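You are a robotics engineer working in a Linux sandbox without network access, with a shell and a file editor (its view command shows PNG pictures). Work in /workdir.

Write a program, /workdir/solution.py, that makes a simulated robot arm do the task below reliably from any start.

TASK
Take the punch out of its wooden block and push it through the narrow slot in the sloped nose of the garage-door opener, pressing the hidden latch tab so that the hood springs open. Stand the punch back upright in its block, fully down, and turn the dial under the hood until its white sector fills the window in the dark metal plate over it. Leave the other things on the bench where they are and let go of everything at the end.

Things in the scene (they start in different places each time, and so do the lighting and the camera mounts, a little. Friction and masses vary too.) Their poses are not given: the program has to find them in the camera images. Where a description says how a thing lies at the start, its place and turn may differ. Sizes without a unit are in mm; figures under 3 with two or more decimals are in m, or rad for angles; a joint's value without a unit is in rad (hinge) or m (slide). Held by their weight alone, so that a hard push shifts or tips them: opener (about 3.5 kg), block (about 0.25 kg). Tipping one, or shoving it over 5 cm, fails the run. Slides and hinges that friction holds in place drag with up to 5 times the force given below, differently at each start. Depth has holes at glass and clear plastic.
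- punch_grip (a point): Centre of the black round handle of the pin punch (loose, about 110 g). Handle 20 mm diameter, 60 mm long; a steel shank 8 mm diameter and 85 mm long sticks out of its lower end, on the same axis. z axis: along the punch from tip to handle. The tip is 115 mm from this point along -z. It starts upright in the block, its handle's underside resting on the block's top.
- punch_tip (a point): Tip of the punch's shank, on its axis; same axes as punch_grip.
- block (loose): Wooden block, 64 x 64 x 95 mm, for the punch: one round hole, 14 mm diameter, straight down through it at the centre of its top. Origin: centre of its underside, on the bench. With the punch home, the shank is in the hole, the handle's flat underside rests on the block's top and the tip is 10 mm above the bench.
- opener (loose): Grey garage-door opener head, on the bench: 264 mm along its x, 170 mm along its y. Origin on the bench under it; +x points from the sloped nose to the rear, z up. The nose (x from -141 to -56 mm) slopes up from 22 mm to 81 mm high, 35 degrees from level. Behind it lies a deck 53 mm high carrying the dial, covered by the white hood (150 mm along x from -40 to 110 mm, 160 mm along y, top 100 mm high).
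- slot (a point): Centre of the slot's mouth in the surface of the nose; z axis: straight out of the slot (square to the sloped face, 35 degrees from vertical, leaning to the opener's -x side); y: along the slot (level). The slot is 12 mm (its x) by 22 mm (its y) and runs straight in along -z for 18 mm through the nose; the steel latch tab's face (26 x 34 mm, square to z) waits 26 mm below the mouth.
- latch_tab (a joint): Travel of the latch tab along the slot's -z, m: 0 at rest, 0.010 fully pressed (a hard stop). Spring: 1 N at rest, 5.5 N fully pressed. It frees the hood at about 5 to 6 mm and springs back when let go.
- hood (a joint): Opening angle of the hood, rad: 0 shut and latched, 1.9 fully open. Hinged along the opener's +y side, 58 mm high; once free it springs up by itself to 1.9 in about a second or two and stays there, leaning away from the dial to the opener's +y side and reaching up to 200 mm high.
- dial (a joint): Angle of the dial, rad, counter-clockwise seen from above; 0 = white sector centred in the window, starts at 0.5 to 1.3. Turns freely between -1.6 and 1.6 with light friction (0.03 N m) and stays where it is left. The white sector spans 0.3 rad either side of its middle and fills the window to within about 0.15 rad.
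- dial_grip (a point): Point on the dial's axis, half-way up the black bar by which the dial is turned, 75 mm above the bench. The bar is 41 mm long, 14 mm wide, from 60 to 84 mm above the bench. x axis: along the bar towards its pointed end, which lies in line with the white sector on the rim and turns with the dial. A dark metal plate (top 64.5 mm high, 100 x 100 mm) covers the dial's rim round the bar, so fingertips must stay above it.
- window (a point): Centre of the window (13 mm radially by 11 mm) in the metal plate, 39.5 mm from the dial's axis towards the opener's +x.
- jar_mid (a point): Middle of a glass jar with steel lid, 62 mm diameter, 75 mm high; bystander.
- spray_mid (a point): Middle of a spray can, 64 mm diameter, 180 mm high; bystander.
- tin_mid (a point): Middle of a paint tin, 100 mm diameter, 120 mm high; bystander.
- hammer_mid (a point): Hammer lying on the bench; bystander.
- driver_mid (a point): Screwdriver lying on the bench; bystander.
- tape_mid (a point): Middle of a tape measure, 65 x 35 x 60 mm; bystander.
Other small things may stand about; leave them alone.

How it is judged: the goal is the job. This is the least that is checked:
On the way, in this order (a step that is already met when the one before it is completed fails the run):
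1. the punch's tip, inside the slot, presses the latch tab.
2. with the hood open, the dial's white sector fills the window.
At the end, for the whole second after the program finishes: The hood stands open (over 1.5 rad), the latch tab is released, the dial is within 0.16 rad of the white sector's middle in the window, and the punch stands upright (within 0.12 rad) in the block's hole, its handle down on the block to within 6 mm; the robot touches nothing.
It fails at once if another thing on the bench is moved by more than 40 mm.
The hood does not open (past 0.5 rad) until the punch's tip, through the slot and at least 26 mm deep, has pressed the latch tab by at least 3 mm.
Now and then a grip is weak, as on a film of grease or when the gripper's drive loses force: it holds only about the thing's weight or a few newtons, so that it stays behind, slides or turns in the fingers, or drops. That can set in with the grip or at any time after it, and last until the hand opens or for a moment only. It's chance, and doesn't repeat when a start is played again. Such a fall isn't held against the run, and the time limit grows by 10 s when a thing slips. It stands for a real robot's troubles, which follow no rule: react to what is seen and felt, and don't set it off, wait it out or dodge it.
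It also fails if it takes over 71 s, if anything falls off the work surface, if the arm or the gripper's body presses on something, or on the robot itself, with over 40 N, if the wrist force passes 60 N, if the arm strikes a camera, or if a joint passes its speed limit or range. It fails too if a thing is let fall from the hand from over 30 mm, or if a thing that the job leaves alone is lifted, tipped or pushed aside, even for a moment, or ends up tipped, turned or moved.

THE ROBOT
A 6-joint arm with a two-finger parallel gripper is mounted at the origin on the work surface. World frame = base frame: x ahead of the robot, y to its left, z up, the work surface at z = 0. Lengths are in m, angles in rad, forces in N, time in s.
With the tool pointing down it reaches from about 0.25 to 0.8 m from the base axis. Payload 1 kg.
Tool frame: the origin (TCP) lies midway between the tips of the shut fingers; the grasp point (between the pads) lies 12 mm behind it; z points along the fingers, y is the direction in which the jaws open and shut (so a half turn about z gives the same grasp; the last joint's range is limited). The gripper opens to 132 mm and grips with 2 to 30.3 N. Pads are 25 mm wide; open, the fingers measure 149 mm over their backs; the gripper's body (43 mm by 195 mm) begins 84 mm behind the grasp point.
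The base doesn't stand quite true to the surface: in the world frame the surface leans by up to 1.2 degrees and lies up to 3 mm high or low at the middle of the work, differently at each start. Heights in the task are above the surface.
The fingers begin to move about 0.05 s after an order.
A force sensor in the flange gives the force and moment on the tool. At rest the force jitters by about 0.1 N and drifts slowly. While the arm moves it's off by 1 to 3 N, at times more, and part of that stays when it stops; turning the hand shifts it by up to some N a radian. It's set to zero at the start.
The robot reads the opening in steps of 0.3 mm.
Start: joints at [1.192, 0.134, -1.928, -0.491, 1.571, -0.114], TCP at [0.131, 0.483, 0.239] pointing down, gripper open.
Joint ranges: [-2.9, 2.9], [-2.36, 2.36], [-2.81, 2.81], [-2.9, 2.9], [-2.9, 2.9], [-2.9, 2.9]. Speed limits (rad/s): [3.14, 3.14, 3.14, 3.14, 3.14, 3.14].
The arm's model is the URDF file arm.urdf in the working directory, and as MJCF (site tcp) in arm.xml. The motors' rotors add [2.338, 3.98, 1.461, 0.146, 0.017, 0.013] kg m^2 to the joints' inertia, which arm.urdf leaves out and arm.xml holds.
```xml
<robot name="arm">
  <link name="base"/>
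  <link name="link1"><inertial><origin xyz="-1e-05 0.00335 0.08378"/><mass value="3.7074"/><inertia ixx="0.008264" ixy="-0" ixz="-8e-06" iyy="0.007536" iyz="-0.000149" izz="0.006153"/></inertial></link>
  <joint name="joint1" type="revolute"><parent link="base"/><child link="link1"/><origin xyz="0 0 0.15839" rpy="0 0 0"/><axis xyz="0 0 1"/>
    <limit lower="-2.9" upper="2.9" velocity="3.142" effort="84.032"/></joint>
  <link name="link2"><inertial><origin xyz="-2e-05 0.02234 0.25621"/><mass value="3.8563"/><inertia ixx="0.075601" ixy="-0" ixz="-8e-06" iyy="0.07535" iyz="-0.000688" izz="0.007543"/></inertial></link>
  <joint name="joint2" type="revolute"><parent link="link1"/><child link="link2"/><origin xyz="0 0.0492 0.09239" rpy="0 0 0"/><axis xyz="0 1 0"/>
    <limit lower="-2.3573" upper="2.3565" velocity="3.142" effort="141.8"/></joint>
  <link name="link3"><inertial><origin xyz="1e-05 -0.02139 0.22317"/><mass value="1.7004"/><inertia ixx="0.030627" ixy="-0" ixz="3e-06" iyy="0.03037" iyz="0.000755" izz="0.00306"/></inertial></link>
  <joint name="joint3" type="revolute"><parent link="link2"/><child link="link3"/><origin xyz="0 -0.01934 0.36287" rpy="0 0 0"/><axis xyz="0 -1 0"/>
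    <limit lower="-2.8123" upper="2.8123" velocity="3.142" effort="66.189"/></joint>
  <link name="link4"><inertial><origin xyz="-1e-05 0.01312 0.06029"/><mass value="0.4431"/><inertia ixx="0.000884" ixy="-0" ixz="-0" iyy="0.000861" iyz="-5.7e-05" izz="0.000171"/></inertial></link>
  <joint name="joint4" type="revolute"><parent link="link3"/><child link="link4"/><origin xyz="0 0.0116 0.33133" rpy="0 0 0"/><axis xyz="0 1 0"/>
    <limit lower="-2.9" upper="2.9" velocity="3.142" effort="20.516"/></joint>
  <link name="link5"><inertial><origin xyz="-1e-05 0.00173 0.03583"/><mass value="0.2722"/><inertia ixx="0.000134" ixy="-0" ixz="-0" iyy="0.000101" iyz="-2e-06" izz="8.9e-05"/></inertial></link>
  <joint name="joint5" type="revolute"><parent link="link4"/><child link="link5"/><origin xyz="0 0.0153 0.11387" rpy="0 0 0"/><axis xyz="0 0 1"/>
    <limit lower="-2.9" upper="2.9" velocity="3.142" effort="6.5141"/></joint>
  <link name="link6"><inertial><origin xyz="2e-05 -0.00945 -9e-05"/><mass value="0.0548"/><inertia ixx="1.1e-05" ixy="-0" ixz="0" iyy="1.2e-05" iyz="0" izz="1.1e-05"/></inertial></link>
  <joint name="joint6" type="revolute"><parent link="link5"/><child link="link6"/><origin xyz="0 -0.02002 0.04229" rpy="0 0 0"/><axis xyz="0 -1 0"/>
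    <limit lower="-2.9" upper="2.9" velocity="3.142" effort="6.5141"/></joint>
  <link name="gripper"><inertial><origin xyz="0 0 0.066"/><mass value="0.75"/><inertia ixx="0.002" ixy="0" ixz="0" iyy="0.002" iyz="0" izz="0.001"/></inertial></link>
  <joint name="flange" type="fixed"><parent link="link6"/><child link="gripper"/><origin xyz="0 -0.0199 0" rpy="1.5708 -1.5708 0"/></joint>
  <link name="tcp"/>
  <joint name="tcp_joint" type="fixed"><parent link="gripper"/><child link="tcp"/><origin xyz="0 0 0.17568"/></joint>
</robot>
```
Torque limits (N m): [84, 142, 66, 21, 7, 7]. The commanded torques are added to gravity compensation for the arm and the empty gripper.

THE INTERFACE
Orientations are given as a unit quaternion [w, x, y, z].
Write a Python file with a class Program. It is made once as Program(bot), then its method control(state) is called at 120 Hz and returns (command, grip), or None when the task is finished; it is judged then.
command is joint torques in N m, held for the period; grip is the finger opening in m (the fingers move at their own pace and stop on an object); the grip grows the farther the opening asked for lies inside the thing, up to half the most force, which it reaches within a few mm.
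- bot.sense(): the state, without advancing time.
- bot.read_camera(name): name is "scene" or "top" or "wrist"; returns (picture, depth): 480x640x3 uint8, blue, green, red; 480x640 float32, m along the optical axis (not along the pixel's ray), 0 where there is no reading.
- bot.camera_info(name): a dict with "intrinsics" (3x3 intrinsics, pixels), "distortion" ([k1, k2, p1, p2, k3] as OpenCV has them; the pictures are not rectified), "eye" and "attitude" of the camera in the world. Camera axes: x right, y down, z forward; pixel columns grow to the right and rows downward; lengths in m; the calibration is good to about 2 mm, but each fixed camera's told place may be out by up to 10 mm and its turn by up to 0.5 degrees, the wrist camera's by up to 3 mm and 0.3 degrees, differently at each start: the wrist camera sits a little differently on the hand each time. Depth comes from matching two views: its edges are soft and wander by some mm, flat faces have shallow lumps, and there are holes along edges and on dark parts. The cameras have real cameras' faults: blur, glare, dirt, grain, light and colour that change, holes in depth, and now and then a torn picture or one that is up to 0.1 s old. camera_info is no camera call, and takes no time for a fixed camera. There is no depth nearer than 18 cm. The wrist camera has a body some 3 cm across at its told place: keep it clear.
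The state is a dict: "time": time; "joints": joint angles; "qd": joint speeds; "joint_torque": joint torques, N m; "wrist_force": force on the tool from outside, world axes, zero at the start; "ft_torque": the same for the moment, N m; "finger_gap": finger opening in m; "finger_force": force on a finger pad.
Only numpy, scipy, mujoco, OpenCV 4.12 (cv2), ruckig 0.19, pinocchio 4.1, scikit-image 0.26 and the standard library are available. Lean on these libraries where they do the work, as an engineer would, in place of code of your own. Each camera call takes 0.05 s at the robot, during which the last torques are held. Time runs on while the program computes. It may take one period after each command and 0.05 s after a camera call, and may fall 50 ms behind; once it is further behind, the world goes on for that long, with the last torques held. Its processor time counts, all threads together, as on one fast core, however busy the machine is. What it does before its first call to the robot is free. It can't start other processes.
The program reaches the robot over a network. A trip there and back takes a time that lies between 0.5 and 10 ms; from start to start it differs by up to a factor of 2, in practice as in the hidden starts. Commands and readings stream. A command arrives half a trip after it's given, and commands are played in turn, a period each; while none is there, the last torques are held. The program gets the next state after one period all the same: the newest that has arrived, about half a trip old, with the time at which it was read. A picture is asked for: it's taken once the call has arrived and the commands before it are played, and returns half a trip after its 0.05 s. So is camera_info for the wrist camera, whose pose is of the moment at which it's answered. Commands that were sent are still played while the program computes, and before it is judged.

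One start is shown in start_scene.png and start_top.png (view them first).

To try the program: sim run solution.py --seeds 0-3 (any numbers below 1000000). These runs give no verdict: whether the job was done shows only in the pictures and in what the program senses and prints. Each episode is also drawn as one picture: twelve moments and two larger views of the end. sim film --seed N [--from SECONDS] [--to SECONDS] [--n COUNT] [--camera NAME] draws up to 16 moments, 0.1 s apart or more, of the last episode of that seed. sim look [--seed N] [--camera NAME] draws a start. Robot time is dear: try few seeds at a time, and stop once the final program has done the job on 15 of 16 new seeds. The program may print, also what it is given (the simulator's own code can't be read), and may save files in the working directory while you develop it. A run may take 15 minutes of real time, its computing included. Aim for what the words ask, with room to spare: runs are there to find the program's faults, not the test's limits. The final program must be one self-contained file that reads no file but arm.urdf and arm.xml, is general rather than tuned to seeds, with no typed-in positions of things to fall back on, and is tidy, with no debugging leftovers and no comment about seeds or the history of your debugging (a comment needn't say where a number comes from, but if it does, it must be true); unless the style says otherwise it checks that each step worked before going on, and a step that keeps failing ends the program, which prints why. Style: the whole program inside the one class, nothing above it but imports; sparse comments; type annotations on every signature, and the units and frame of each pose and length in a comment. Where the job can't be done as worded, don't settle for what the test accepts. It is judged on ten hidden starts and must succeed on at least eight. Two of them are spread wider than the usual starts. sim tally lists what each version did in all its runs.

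View /workdir/start_scene.png

View /workdir/start_top.png

```bash
cd /workdir; ls -la; cat arm.xml; sim --help; sim run --help; sim look --help; sim film --help; nproc; python -V
```

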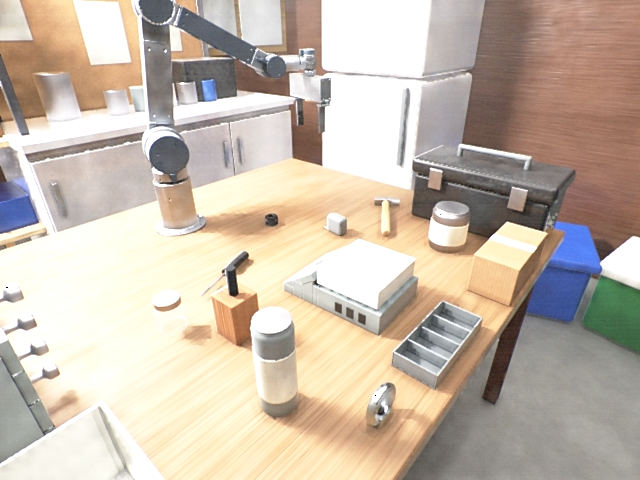

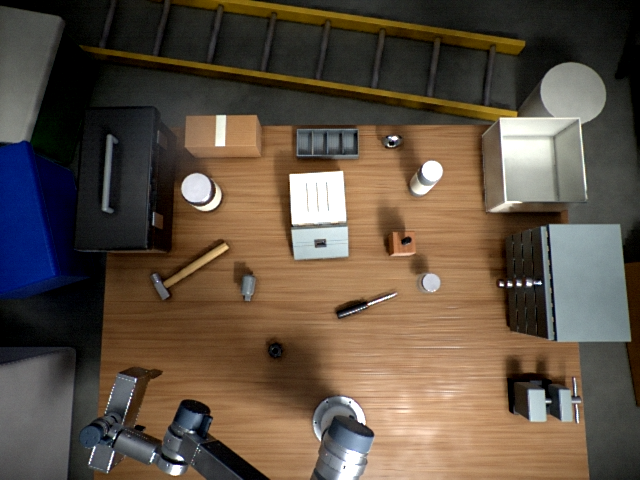

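```text
total 844
drwxr-xr-x  3 agent agent   4096 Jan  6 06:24 .
drwxr-xr-x 23 root  root    4096 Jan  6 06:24 ..
-rw-r--r--  1 agent agent   3039 Jan  1  1970 arm.urdf
-rw-r--r--  1 agent agent   2076 Jan  1  1970 arm.xml
drwxr-xr-x  2 agent agent   4096 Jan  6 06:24 pics
-rw-r--r--  1 agent agent 395499 Jan  1  1970 start_scene.png
-rw-r--r--  1 agent agent 445755 Jan  1  1970 start_top.png
<mujoco model="arm">
  <compiler angle="radian" eulerseq="XYZ"/>
  <worldbody>
    <body name="link1" pos="0 0 0.15839" euler="0 0 0">
      <joint name="joint1" axis="0 0 1" range="-2.9 2.9" armature="2.34"/>
      <inertial pos="-1e-05 0.00335 0.08378" mass="3.7074" fullinertia="0.008264 0.007536 0.006153 -0 -8e-06 -0.000149"/>
      <body name="link2" pos="0 0.0492 0.09239" euler="0 0 0">
        <joint name="joint2" axis="0 1 0" range="-2.3573 2.3565" armature="3.98"/>
        <inertial pos="-2e-05 0.02234 0.25621" mass="3.8563" fullinertia="0.075601 0.07535 0.007543 -0 -8e-06 -0.000688"/>
        <body name="link3" pos="0 -0.01934 0.36287" euler="0 0 0">
          <joint name="joint3" axis="0 -1 0" range="-2.8123 2.8123" armature="1.46"/>
          <inertial pos="1e-05 -0.02139 0.22317" mass="1.7004" fullinertia="0.030627 0.03037 0.00306 -0 3e-06 0.000755"/>
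          <body name="link4" pos="0 0.0116 0.33133" euler="0 0 0">
            <joint name="joint4" axis="0 1 0" range="-2.9 2.9" armature="0.146"/>
            <inertial pos="-1e-05 0.01312 0.06029" mass="0.4431" fullinertia="0.000884 0.000861 0.000171 -0 -0 -5.7e-05"/>
            <body name="link5" pos="0 0.0153 0.11387" euler="0 0 0">
              <joint name="joint5" axis="0 0 1" range="-2.9 2.9" armature="0.0168"/>
              <inertial pos="-1e-05 0.00173 0.03583" mass="0.2722" fullinertia="0.000134 0.000101 8.9e-05 -0 -0 -2e-06"/>
              <body name="link6" pos="0 -0.02002 0.04229" euler="0 0 0">
                <joint name="joint6" axis="0 -1 0" range="-2.9 2.9" armature="0.0132"/>
                <inertial pos="2e-05 -0.00945 -9e-05" mass="0.0548" fullinertia="1.1e-05 1.2e-05 1.1e-05 -0 0 0"/>
                <body name="gripper" pos="0 -0.0199 0" euler="1.5708 -1.5708 0">
                  <inertial pos="0 0 0.066" mass="0.75" diaginertia="0.002 0.002 0.001"/>
                  <site name="tcp" pos="0 0 0.17568"/>
                </body>
              </body>
            </body>
          </body>
        </body>
      </body>
    </body>
  </worldbody>
</mujoco>usage: sim [-h] {run,look,film,tally} ...

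positional arguments:
  {run,look,film,tally}

options:
  -h, --help            show this help message and exit
usage: sim run [-h] [--seeds SEEDS] [--film] program

positional arguments:
  program

options:
  -h, --help     show this help message and exit
  --seeds SEEDS
  --film
usage: sim look [-h] [--seed SEED] [--camera CAMERA]

options:
  -h, --help       show this help message and exit
  --seed SEED
  --camera CAMERA
usage: sim film [-h] [--seed SEED] [--from START] [--to STOP] [--n N]
                [--camera CAMERA]

options:
  -h, --help       show this help message and exit
  --seed SEED
  --from START
  --to STOP
  --n N
  --camera CAMERA
4
Python 3.13.15
```

```bash
cd /workdir; for s in 1 2 3 4 5 6 7 8; do sim look --seed $s --camera top; done; sim look --seed 1 --camera wrist; ls pics; sim tally
```

```text
picture: /workdir/pics/look_1.png
picture: /workdir/pics/look_2.png
picture: /workdir/pics/look_3.png
picture: /workdir/pics/look_4.png
picture: /workdir/pics/look_5.png
picture: /workdir/pics/look_6.png
picture: /workdir/pics/look_7.png
picture: /workdir/pics/look_8.png
picture: /workdir/pics/look_9.png
look_1.png
look_2.png
look_3.png
look_4.png
look_5.png
look_6.png
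look_7.png
look_8.png
look_9.png
no runs yet
```

```bash
cd /workdir; python -c "
import cv2,numpy as np
im=[cv2.imread(f'pics/look_{i}.png') for i in range(1,10)]
print([i.shape for i in im])
cv2.imwrite('m.png',np.vstack([np.hstack(im[i:i+3]) for i in (0,3,6)]))"
```

View /workdir/m.png

```text
[(480, 640, 3), (480, 640, 3), (480, 640, 3), (480, 640, 3), (480, 640, 3), (480, 640, 3), (480, 640, 3), (480, 640, 3), (480, 640, 3)]
```

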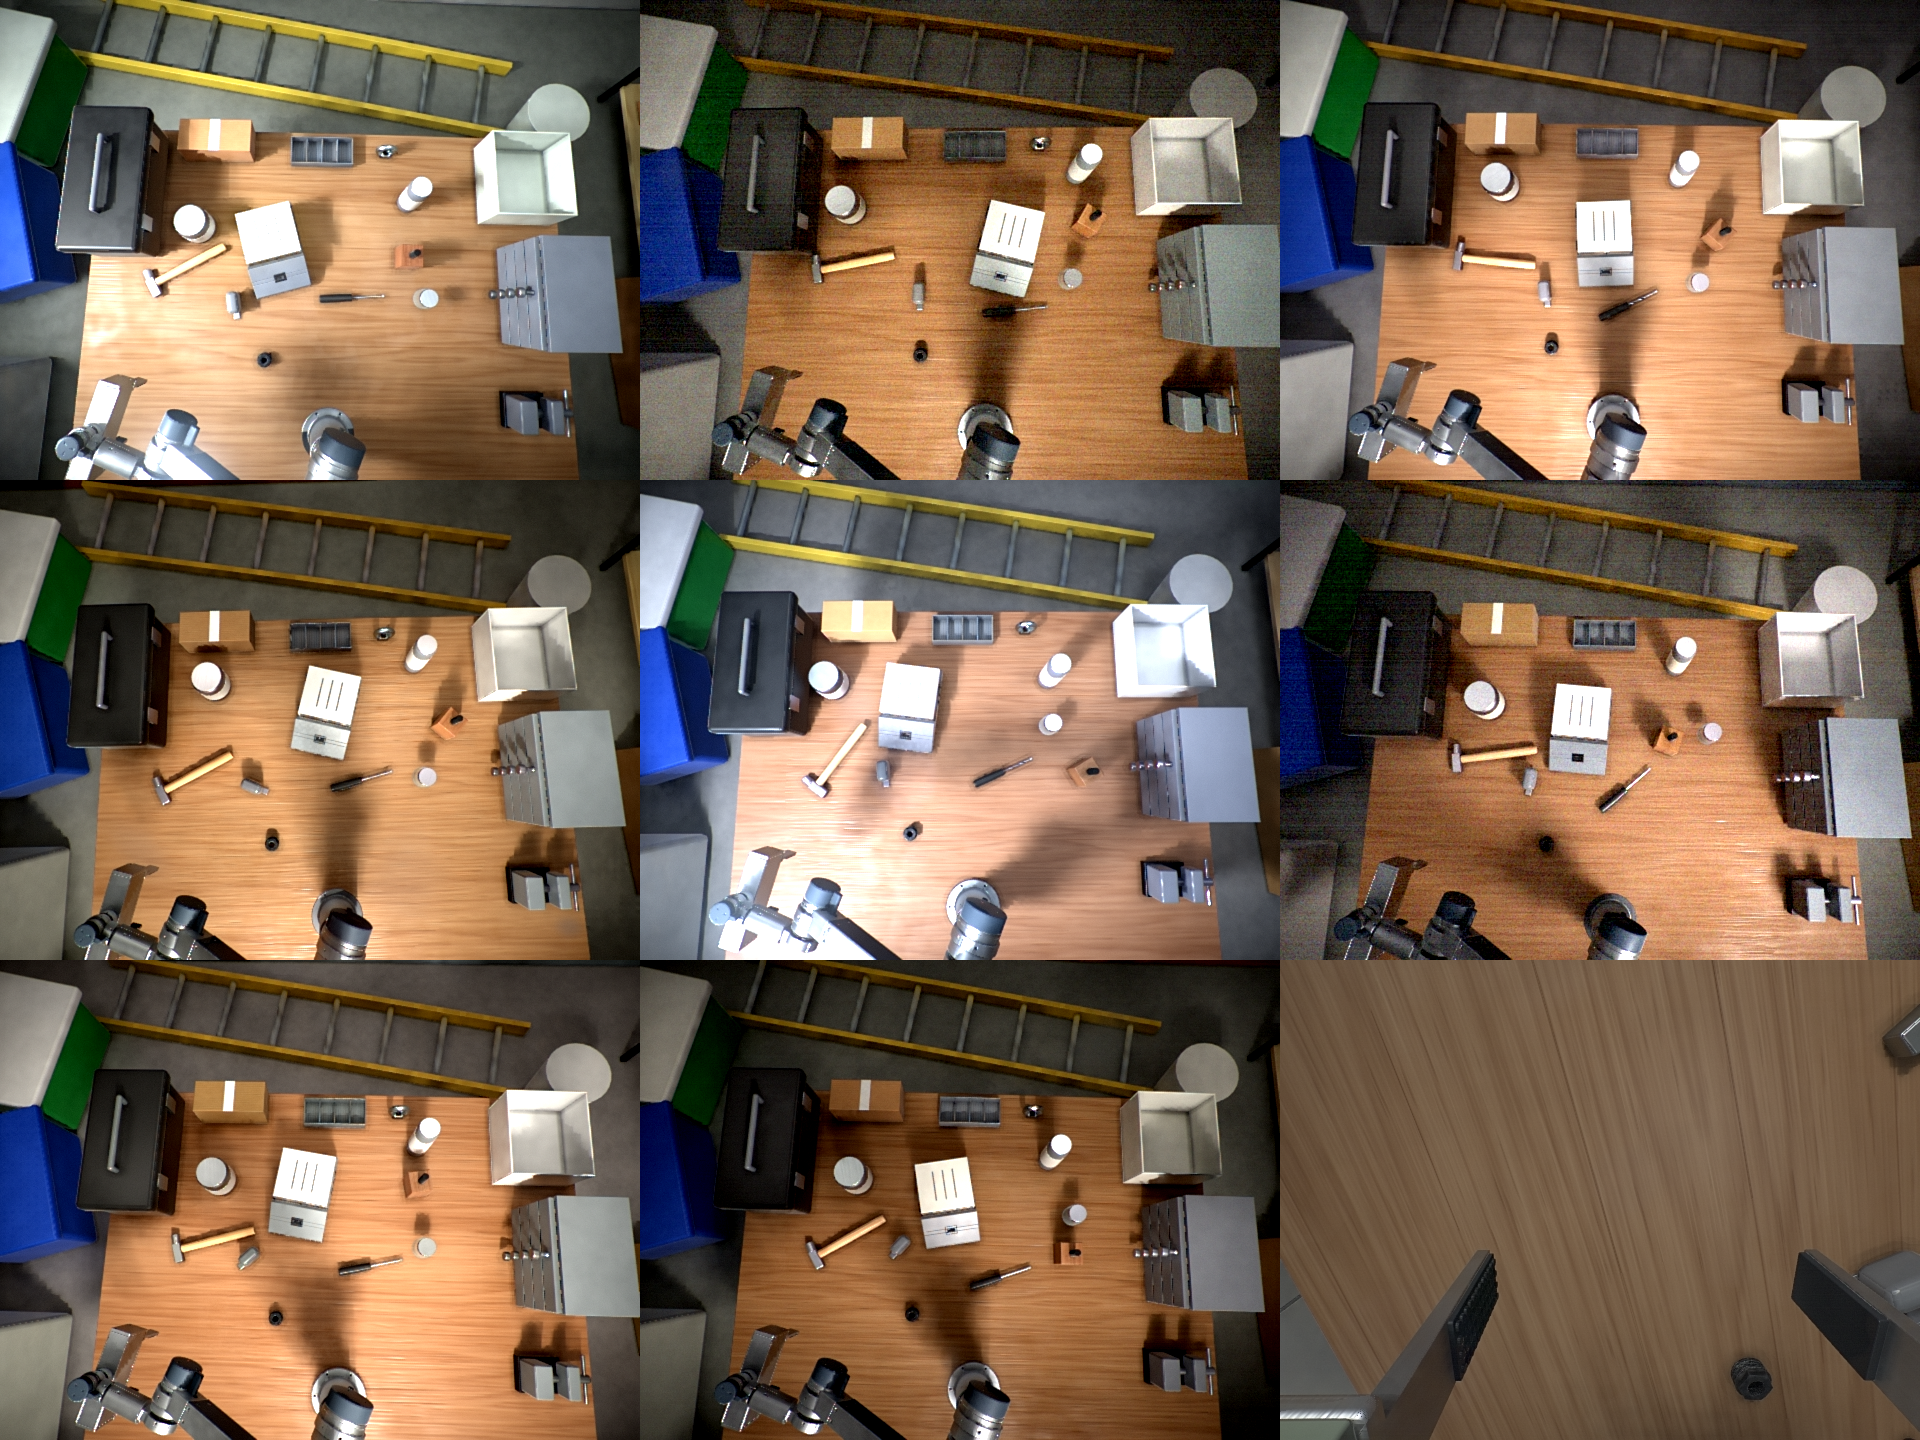

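```bash
mkdir -p /workdir/dev/data; cd /workdir; cat > dev/p0.py <<'E'
import numpy as np, pickle, mujoco, time
class Program:
    def __init__(s,bot):
        s.bot=bot; s.n=0
    def control(s,st):
        s.n+=1
        if s.n==2:
            print(st)
            d={}
            for c in ('top','scene','wrist'):
                d[c]=(s.bot.read_camera(c),s.bot.camera_info(c)); print(c,d[c][1], s.bot.sense()['time'])
            d['st']=st
            pickle.dump(d,open('dev/data/p0.pkl','wb'))
        if s.n>5: return None
        return np.zeros(6),0.132
E
sim run dev/p0.py --seeds 1
python - <<'E'
import pickle,numpy as np,cv2,mujoco
from scipy.spatial.transform import Rotation as R
np.set_printoptions(precision=4,suppress=True)
d=pickle.load(open('dev/data/p0.pkl','rb'))
m=mujoco.MjModel.from_xml_path('arm.xml');D=mujoco.MjData(m);D.qpos[:]=d['st']['joints'];mujoco.mj_forward(m,D)
p=D.site_xpos[0];Rt=D.site_xmat[0].reshape(3,3);print(p,Rt)
i=d['wrist'][1];Rc=R.from_quat(i['attitude'],scalar_first=True).as_matrix()
print(Rt.T@(i['eye']-p),Rt.T@Rc)
rows=[]
for c,(a,b) in (('top',(.9,1.4)),('scene',(.4,1.6)),('wrist',(.15,.45))):
    im,z=d[c][0];v=cv2.applyColorMap(np.clip((z-a)/(b-a)*255,0,255).astype('u1'),cv2.COLORMAP_TURBO);v[z==0]=0
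    rows.append(np.vstack([im,v]))
cv2.imwrite('m.png',np.hstack(rows))
E
```

View /workdir/m.png

```text
seed 1: ran (1.5 s)
  peaks (forces smoothed over 0.04 s; joint_speed as a share of its limit): {'wrist_N': 0.06, 'joint_speed': 0.0}
  printed:
    {'time': 0.0083, 'joints': array([ 1.19221839,  0.13445883, -1.92933132, -0.49060844,  1.57079459,
           -0.11381298]), 'qd': array([-0.00079639,  0.00025222, -0.00068137, -0.0027062 ,  0.0004748 ,
           -0.00239355]), 'joint_torque': array([-2.24811255e-01, -1.22671449e+01,  9.58456884e+00, -1.91056142e+00,
           -1.65199813e-02, -2.92085351e-03]), 'wrist_force': array([ 0.10164825, -0.01688392, -0.12829716]), 'ft_torque': array([0.00206608, 0.00226538, 0.00665683]), 'finger_force': 0.0, 'finger_gap': 0.131805}
    top {'intrinsics': array([[392.82,   0.  , 321.86],
           [  0.  , 392.22, 243.25],
           [  0.  ,   0.  ,   1.  ]]), 'distortion': array([-0.05363,  0.0599 ,  0.00045,  0.00134, -0.0205 ]), 'eye': array([0.39066671, 0.06376295, 1.22278221]), 'attitude': array([-0.04251415,  0.71103256, -0.6993691 ,  0.05922923])} 0.0583
    scene {'intrinsics': array([[390.7 ,   0.  , 324.14],
           [  0.  , 390.15, 242.49],
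           [  0.  ,   0.  ,   1.  ]]), 'distortion': array([-0.05513,  0.06234, -0.00062,  0.00087, -0.02063]), 'eye': array([ 1.07073384, -0.56258341,  0.56097038]), 'attitude': array([-0.45491341,  0.8256968 ,  0.28451907, -0.17414787])} 0.1083
    wrist {'intrinsics': array([[391.55,   0.  , 316.2 ],
           [  0.  , 390.62, 238.8 ],
           [  0.  ,   0.  ,   1.  ]]), 'distortion': array([-0.05036,  0.06133,  0.00013,  0.00062, -0.02095]), 'eye': array([0.12773147, 0.56938422, 0.39234004]), 'attitude': array([ 0.15047574,  0.97974518, -0.13057795, -0.02014528])} 0.1667
seed 1 drawn, picture: /workdir/pics/film_1_1.png
1 run
[0.1306 0.482  0.2376] [[ 0.2617  0.9652 -0.0009]
 [ 0.9652 -0.2617 -0.0022]
 [-0.0024 -0.0003 -1.    ]]
[ 0.0832 -0.0257 -0.1549] [[-0.0003 -0.9546 -0.2979]
 [ 1.     -0.0003  0.    ]
 [-0.0001 -0.2979  0.9546]]
```

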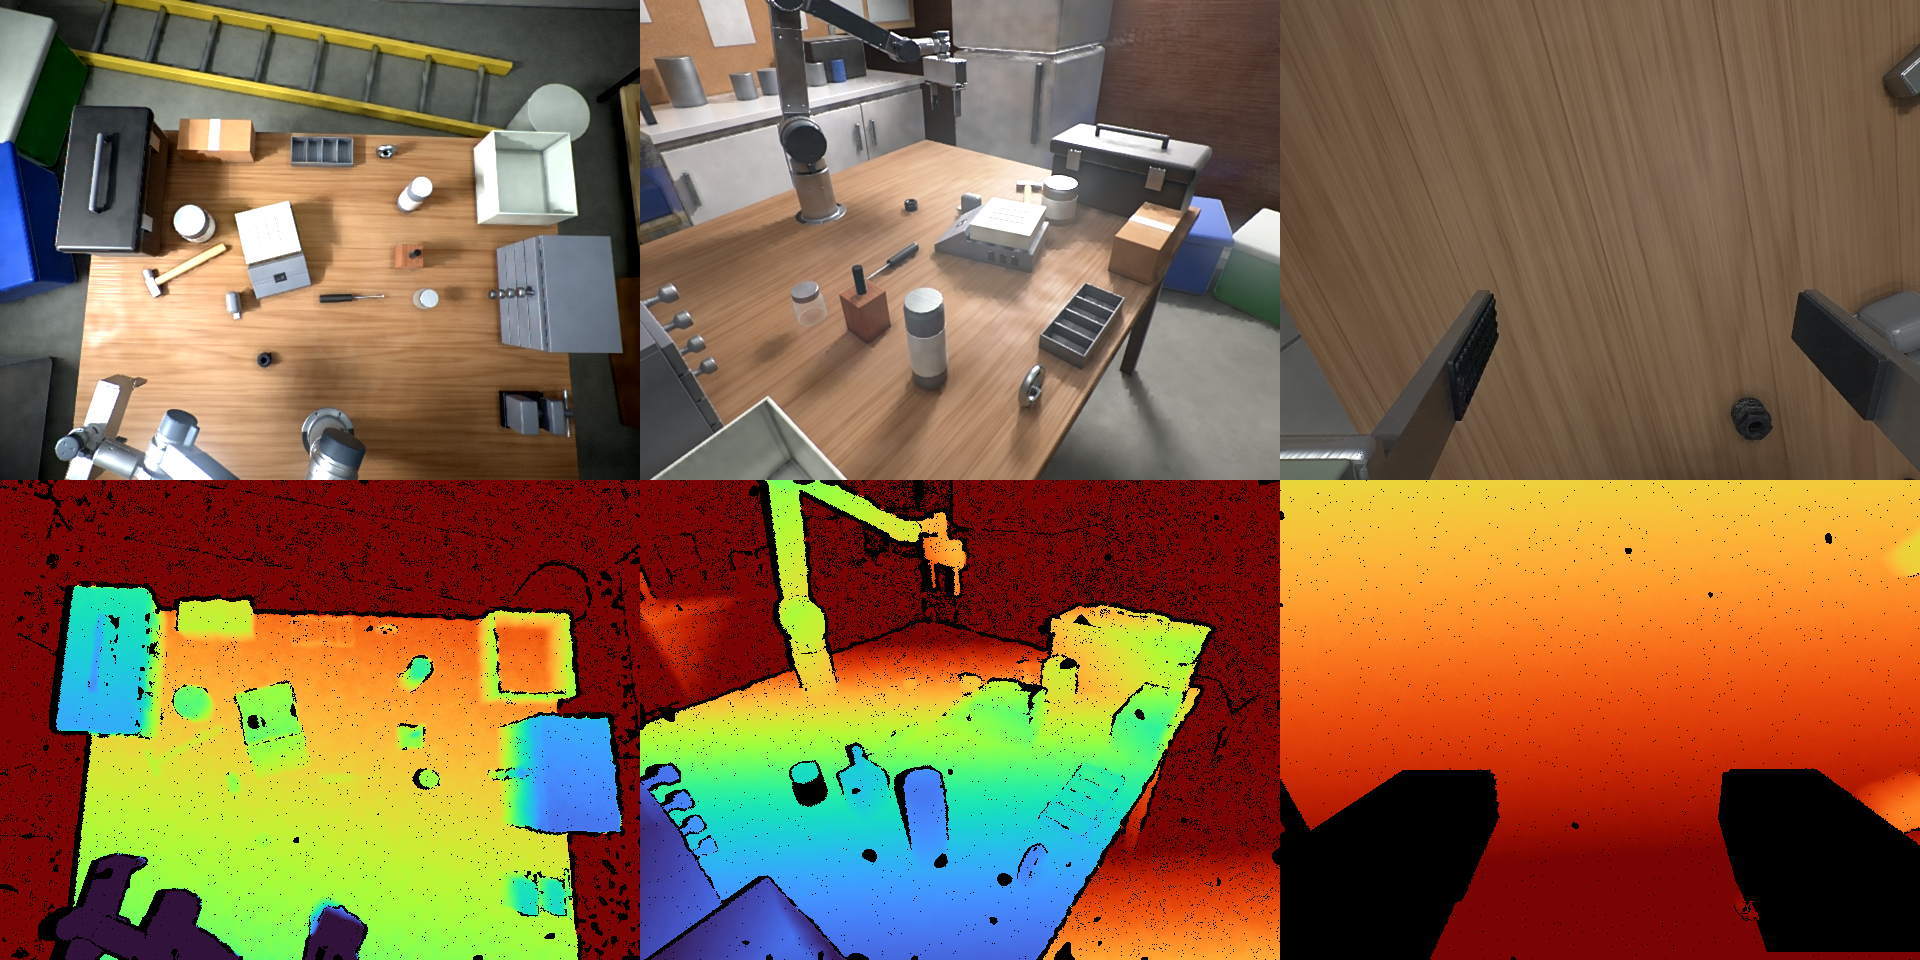

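```bash
cd /workdir; cat > dev/h.py <<'E'
import pickle,numpy as np,cv2
from scipy.spatial.transform import Rotation as R
np.set_printoptions(precision=4,suppress=True)
d=pickle.load(open('dev/data/p0.pkl','rb'))
out=[]
for c in ('top','scene'):
    (im,z),i=d[c]
    uv=np.stack(np.meshgrid(np.arange(640.),np.arange(480.)),-1).reshape(-1,1,2)
    r=cv2.undistortPoints(uv,i['intrinsics'],i['distortion']).reshape(-1,2)
    P=(np.c_[r,np.ones(len(r))]*z.reshape(-1,1))@R.from_quat(i['attitude'],scalar_first=True).as_matrix().T+i['eye']
    ok=(z.ravel()>0)&(P[:,0]>0.1)&(P[:,0]<.95)&(abs(P[:,1])<.6)
    P=P[ok];C=im.reshape(-1,3)[ok]
    m=abs(P[:,2])<.03
    for t in (.015,.008,.005):
        A=np.c_[P[:,:2],np.ones(len(P))];w=np.linalg.lstsq(A[m],P[m,2],rcond=None)[0];h=P[:,2]-A@w;m=abs(h)<t
    print(w,h[m].std())
    H=np.full((213,300),-1.);o=np.argsort(h);ii=((.95-P[o,0])/.004).astype(int);jj=((.6-P[o,1])/.004).astype(int);H[ii,jj]=h[o]
    v=cv2.applyColorMap(np.clip((H+.01)/.2*255,0,255).astype('u1'),cv2.COLORMAP_TURBO);v[H<-.5]=0
    out.append(cv2.resize(v,None,fx=3,fy=3,interpolation=0))
cv2.imwrite('m.png',np.hstack(out))
E
python dev/h.py
```

View /workdir/m.png

```text
[-0.017   0.0062  0.0111] 0.002474243143411431
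[-0.0143  0.0027  0.0066] 0.0019081795592831928
```

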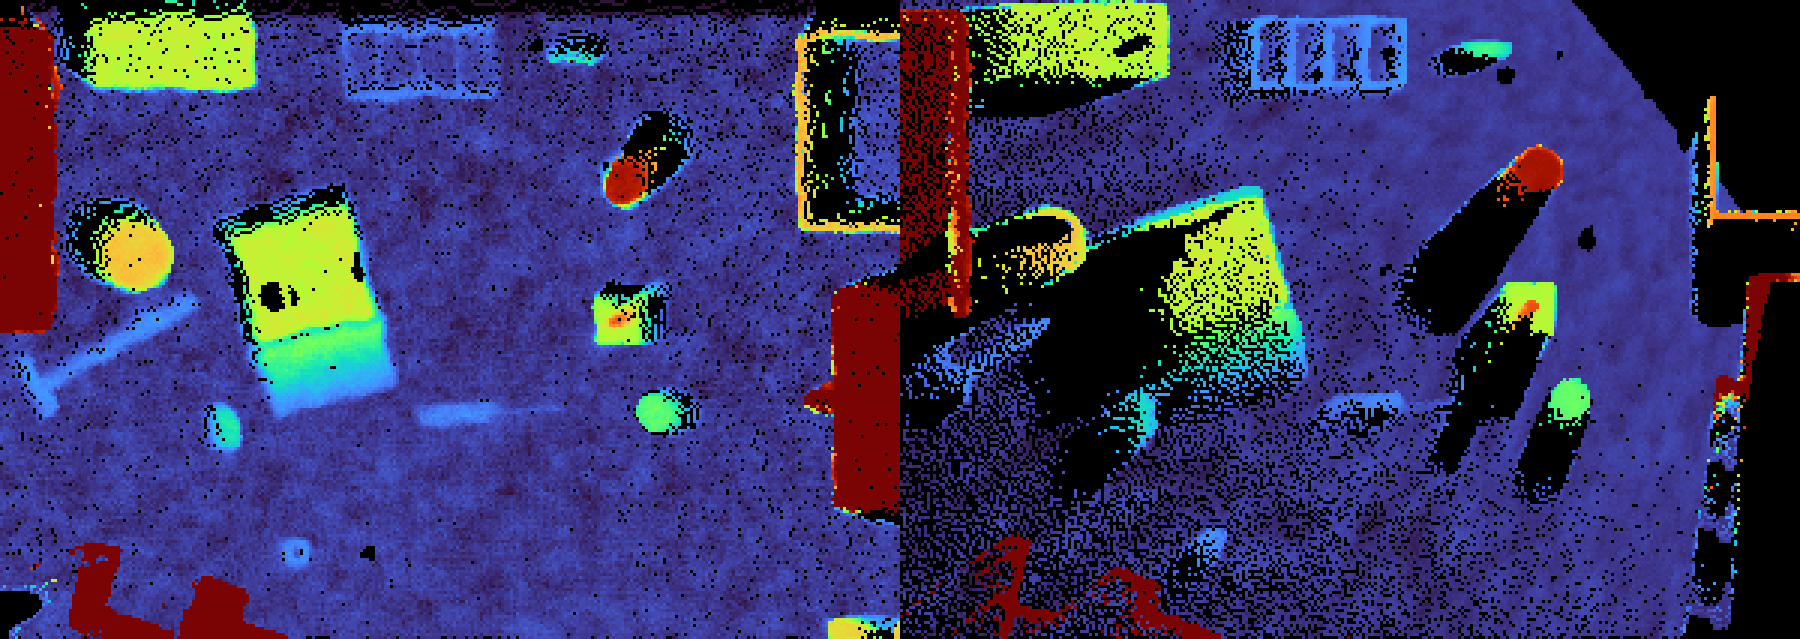

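```bash
cd /workdir; cat > dev/core.py <<'E'
from collections.abc import Callable, Generator
from typing import Any

import cv2
import mujoco
import numpy as np
from scipy import ndimage, optimize
from scipy.spatial.transform import Rotation


class Program:
    DT = 1 / 120
    Q_MAX = np.array([2.9, 2.357, 2.81, 2.9, 2.9, 2.9])
    TORQUE_MAX = np.array([84, 141, 66, 20, 6.5, 6.5])
    KP, KD, KI = 600.0, 38.0, 2500.0
    OPEN = 0.132
    CELL = 0.004
    MAP_ORIGIN = np.array([0.1, -0.62])
    MAP_SHAPE = (215, 310)

    def __init__(self, bot: Any) -> None:
        self.bot = bot
        self.model = mujoco.MjModel.from_xml_path("arm.xml")
        self.model.opt.gravity[:] = 0
        self.data = mujoco.MjData(self.model)
        self.rays = {}
        self.grip = self.OPEN
        self.integral = np.zeros(6)
        self.quiet = False
        self.script = self.job()
        self.q_ref = None

    def control(self, state):
        self.state = state
        if self.q_ref is None:
            self.q_ref = state["joints"].copy()
        self.qd_ref, self.qdd_ref = np.zeros(6), np.zeros(6)
        try:
            next(self.script)
        except StopIteration:
            return None
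        return self.torque(), self.grip

    def torque(self):
        q, qd = self.state["joints"], self.state["qd"]
        d = self.data
        d.qpos[:], d.qvel[:] = q, self.qd_ref
        mujoco.mj_forward(self.model, d)
        mass = np.zeros((6, 6))
        mujoco.mj_fullM(self.model, mass, d.qM) if hasattr(d,'qM') else mujoco.mj_fullM(self.model, d, mass)
        error = self.q_ref - q
        self.integral += mass @ (self.KI * error * self.DT)
        damping = 0 if self.quiet else self.KD * (self.qd_ref - qd)
        tau = mass @ (self.qdd_ref + self.KP * error + damping) + d.qfrc_bias + self.integral
        return np.clip(tau, -self.TORQUE_MAX, self.TORQUE_MAX)

    @staticmethod
    def pose(rotation, position):
        out = np.eye(4)
        out[:3, :3], out[:3, 3] = rotation, position
        return out

    @staticmethod
    def turn(axis, angle):
        return Rotation.from_euler(axis, angle).as_matrix()

    def fk(self, q):
        self.data.qpos[:] = q
        mujoco.mj_kinematics(self.model, self.data)
        return self.pose(self.data.site_xmat[0].reshape(3, 3), self.data.site_xpos[0])

    def jacobian(self):
        jac = np.zeros((6, 6))
        mujoco.mj_comPos(self.model, self.data)
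        mujoco.mj_jacSite(self.model, self.data, jac[:3], jac[3:], 0)
        return jac

    def ik(self, goal, q):
        for _ in range(60):
            now = self.fk(q)
            error = np.r_[goal[:3, 3] - now[:3, 3], cv2.Rodrigues(goal[:3, :3] @ now[:3, :3].T)[0].ravel()]
            if np.abs(error).max() < 2e-5:
                return q if np.all(np.abs(q) < self.Q_MAX - 0.04) else None
            jac = self.jacobian()
            step = jac.T @ np.linalg.solve(jac @ jac.T + 1e-5 * np.eye(6), error)
            q = q + step * min(1, 0.4 / np.abs(step).max())
        return None

    def wait(self, seconds):
        for _ in range(round(seconds / self.DT)):
            yield

    def move_joints(self, goal, speed=1.5):
        start = self.q_ref.copy(); delta = goal - start
        T = max(1.875 * np.abs(delta).max() / speed, np.sqrt(5.8*np.abs(delta).max()/5), 0.3)
        n = int(T / self.DT) + 1; T = n*self.DT
        for i in range(1, n + 1):
            u = i / n
            self.q_ref = start + delta * u**3 * (10 - 15 * u + 6 * u * u)
            self.qd_ref = delta * 30 * (u * (1 - u))**2 / T
            self.qdd_ref = delta * 60 * u * (1 - u) * (1 - 2 * u) / T**2
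            yield

    def cloud(self, name, depth, info):
        if name not in self.rays:
            grid = np.stack(np.meshgrid(np.arange(640.0), np.arange(480.0)), -1).reshape(-1, 1, 2)
            flat = cv2.undistortPoints(grid, info["intrinsics"], info["distortion"]).reshape(480, 640, 2)
            self.rays[name] = np.dstack([flat, np.ones((480, 640))])
        R = Rotation.from_quat(info["attitude"], scalar_first=True).as_matrix()
        return (self.rays[name] * depth[..., None]) @ R.T + info["eye"]

    def survey(self, shots):
        maps = []
        for name, ((picture, depth), info) in shots.items():
            p = self.cloud(name, depth, info)[depth > 0]
            cell = ((p[:, :2] - self.MAP_ORIGIN) / self.CELL + 0.5).astype(int)
            ok = np.all((cell > 0) & (cell < self.MAP_SHAPE), 1) & (p[:, 2] < 0.3)
            p, cell = p[ok], cell[ok]
            A = np.c_[p[:, :2], np.ones(len(p))]; h = p[:, 2]
            for tol in (0.03, 0.012, 0.006):
                m = np.abs(h) < tol
                w = np.linalg.lstsq(A[m][::5], p[m, 2][::5], rcond=None)[0]
                h = p[:, 2] - A @ w
            H = np.full(self.MAP_SHAPE, -1.0, np.float32)
            np.maximum.at(H, tuple(cell.T), h)
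            maps.append(H)
        H = maps[0]
        gx, gy = np.meshgrid(*[np.arange(-45, 46) * self.CELL] * 2, indexing="ij")
        def match(H, parts):
            score = 0
            for mask, lo, hi in parts:
                fit = np.where(H < -0.5, 0.3, (H > lo) & (H < hi)).astype(np.float32)
                score = score + cv2.filter2D(fit, -1, (mask / mask.sum()).astype(np.float32), borderType=0)
            score /= len(parts)
            at = np.unravel_index(score.argmax(), score.shape)
            return score[at], self.MAP_ORIGIN + np.array(at) * self.CELL
        best = []
        for yaw in np.arange(-0.9, 0.91, 0.1):
            x, y = np.cos(yaw) * gx + np.sin(yaw) * gy, np.cos(yaw) * gy - np.sin(yaw) * gx
            box = lambda a, b, w: (x > a) & (x < b) & (abs(y) < w)
            best.append((*match(H, [(box(-.036, .106, .076), .088, .112), (box(-.135, -.105, .08), .018, .052), (box(-.095, -.06, .08), .048, .085),
                 (box(-.165, .12, .115) & ~box(-.148, .13, .095), -.02, .015)]), yaw))
        opener = max(best, key=lambda b: b[0])
        r = np.hypot(gx, gy)
        block = match(np.maximum(*maps), [((r > .016) & (r < .031), .083, .107), (r < .008, .115, .17), ((r > .058) & (r < .075), -.02, .08)])
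        return opener, block, w
E
cat > dev/t1.py <<'E'

import pickle, time
Base=Program
class Program(Base):
    def control(s,st):
        r=Base.control(s,st)
        if r is not None: s.log.append(np.r_[st['time'],st['joints'],st['qd'],s.q_ref,s.qd_ref,r[0],st['wrist_force'],st['ft_torque'],st['finger_gap'],st['finger_force'],s.integral])
        else: pickle.dump((s.shots,np.array(s.log)),open(f'dev/data/t1_{s.tag}.pkl','wb'))
        return r
    log=[];shots={}
    def snap(s,tag,cams=('wrist',)):
        yield from s.wait(.5)
        for c in cams:
          for k in range(2):
            s.quiet=True; yield; s.quiet=False
            s.shots[tag,c,k]=(s.bot.read_camera(c),s.bot.camera_info(c),s.bot.sense())
        yield
    def go(s,R,p,v=1.5):
        q=s.q_ref
        a=s.fk(q);rv=Rotation.from_matrix(R@a[:3,:3].T).as_rotvec()
        for u in np.linspace(.1,1,10): q=s.ik(s.pose(Rotation.from_rotvec(rv*u).as_matrix()@a[:3,:3],a[:3,3]+u*(p-a[:3,3])),q)
        print(q.round(2)); yield from s.move_joints(q,v)
    def job(s):
        yield
        sh={c:(s.bot.read_camera(c),s.bot.camera_info(c)) for c in ('top','scene')}
        s.shots['start']=sh; s.tag=int(sh['top'][1]['eye'][0]*1e5)
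        o,b,w=s.survey(sh); print(s.tag,o,b,w,s.bot.sense()['time'])
        yield
        down=lambda a: s.turn('z',a)@np.diag([1,-1,-1.])
        O=s.pose(s.turn('z',o[2]),np.r_[o[1],0]); P=lambda *v:(O@np.r_[v,1])[:3]
        yield from s.snap('home')
        yield from s.move_joints(s.ik(s.pose(down(o[2]),P(-.06,0,.25)),np.r_[0,s.q_ref[1:]]))
        yield from s.go(down(o[2]),P(-.07,0,.19))
        yield from s.snap('opener')
        n=O[:3,:3]@np.array([-np.sin(.611),0,np.cos(.611)])
        Rs=O[:3,:3]@s.turn('y',-.611)@down(-np.pi/2)
        slot=P(-.098,0,.052)
        yield from s.go(Rs,slot+n*.13)
        yield from s.snap('slot')
        yield from s.go(Rs,slot+n*.22)
        ya=np.arctan2(b[1][1],b[1][0])
        yield from s.go(down(ya),np.r_[b[1],.28])
        yield from s.go(down(ya),np.r_[b[1],.2])
        yield from s.snap('block')
        yield from s.go(down(ya-1.57),np.r_[b[1],.2])
        yield from s.snap('block2')
        s.grip=0.06
        yield from s.go(down(ya-1.57),np.r_[b[1],.112],.5)
        yield from s.snap('pre')
        s.grip=0.
        yield from s.snap('held')
        yield from s.go(down(ya-1.57),np.r_[b[1],.215],.4)
        yield from s.snap('up',('wrist','scene'))
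        yield from s.go(down(ya-1.57),np.r_[b[1],.3])
        yield from s.go(Rs,slot+n*.22)
        yield from s.go(Rs,slot+n*.125)
        yield from s.snap('aim',('wrist','scene'))
E
cat dev/core.py dev/t1.py > dev/run.py; python - <<'E'
import sys;sys.path.insert(0,'dev')
import core,pickle,mujoco,numpy as np
print(mujoco.__version__)
d=pickle.load(open('dev/data/p0.pkl','rb'));p=core.Program.__new__(core.Program);p.job=lambda:None;p.__init__(None)
print(p.survey({c:d[c] for c in('top','scene')}))
p.state=d['st'];p.q_ref=p.state['joints'];p.qd_ref=p.qdd_ref=np.zeros(6);print(p.torque())
E
```

```text
3.10.0
((np.float32(0.9670478), array([0.552, 0.192]), np.float64(0.2999999999999997)), (np.float32(0.9431732), array([ 0.528, -0.232])), array([-0.01460046,  0.00254495,  0.00664458]))
Traceback (most recent call last):
  File "<stdin>", line 6, in <module>
  File "/workdir/dev/core.py", line 50, in torque
    mujoco.mj_fullM(self.model, mass, d.qM) if hasattr(d,'qM') else mujoco.mj_fullM(self.model, d, mass)
    ~~~~~~~~~~~~~~~^^^^^^^^^^^^^^^^^^^^^^^^
TypeError: mj_fullM(): incompatible function arguments. The following argument types are supported:
    1. (m: mujoco._structs.MjModel, d: mujoco._structs.MjData, dst: typing.Annotated[numpy.typing.NDArray[numpy.float64], "[m, n]", "flags.writeable", "flags.c_contiguous"]) -> None

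Invoked with: <mujoco._structs.MjModel object at 0x7f302f9c5cf0>, array([[0., 0., 0., 0., 0., 0.],
       [0., 0., 0., 0., 0., 0.],
       [0., 0., 0., 0., 0., 0.],
       [0., 0., 0., 0., 0., 0.],
       [0., 0., 0., 0., 0., 0.],
       [0., 0., 0., 0., 0., 0.]]), array([ 2.84780541e+00,  4.92690673e+00, -8.74432497e-02,  1.91878329e+00,
       -3.26570286e-01, -1.91414790e-02,  1.84803570e-01, -1.07826383e-01,
        8.80703292e-02,  4.59986815e-03,  2.73626923e-02,  3.18634292e-07,
       -9.47762582e-07,  1.05063295e-06,  4.00000969e-02,  1.42120005e-02,
        1.50678062e-07, -4.01259894e-08,  1.50874646e-07,  1.04318989e-07,
       -1.00953236e-03])
```

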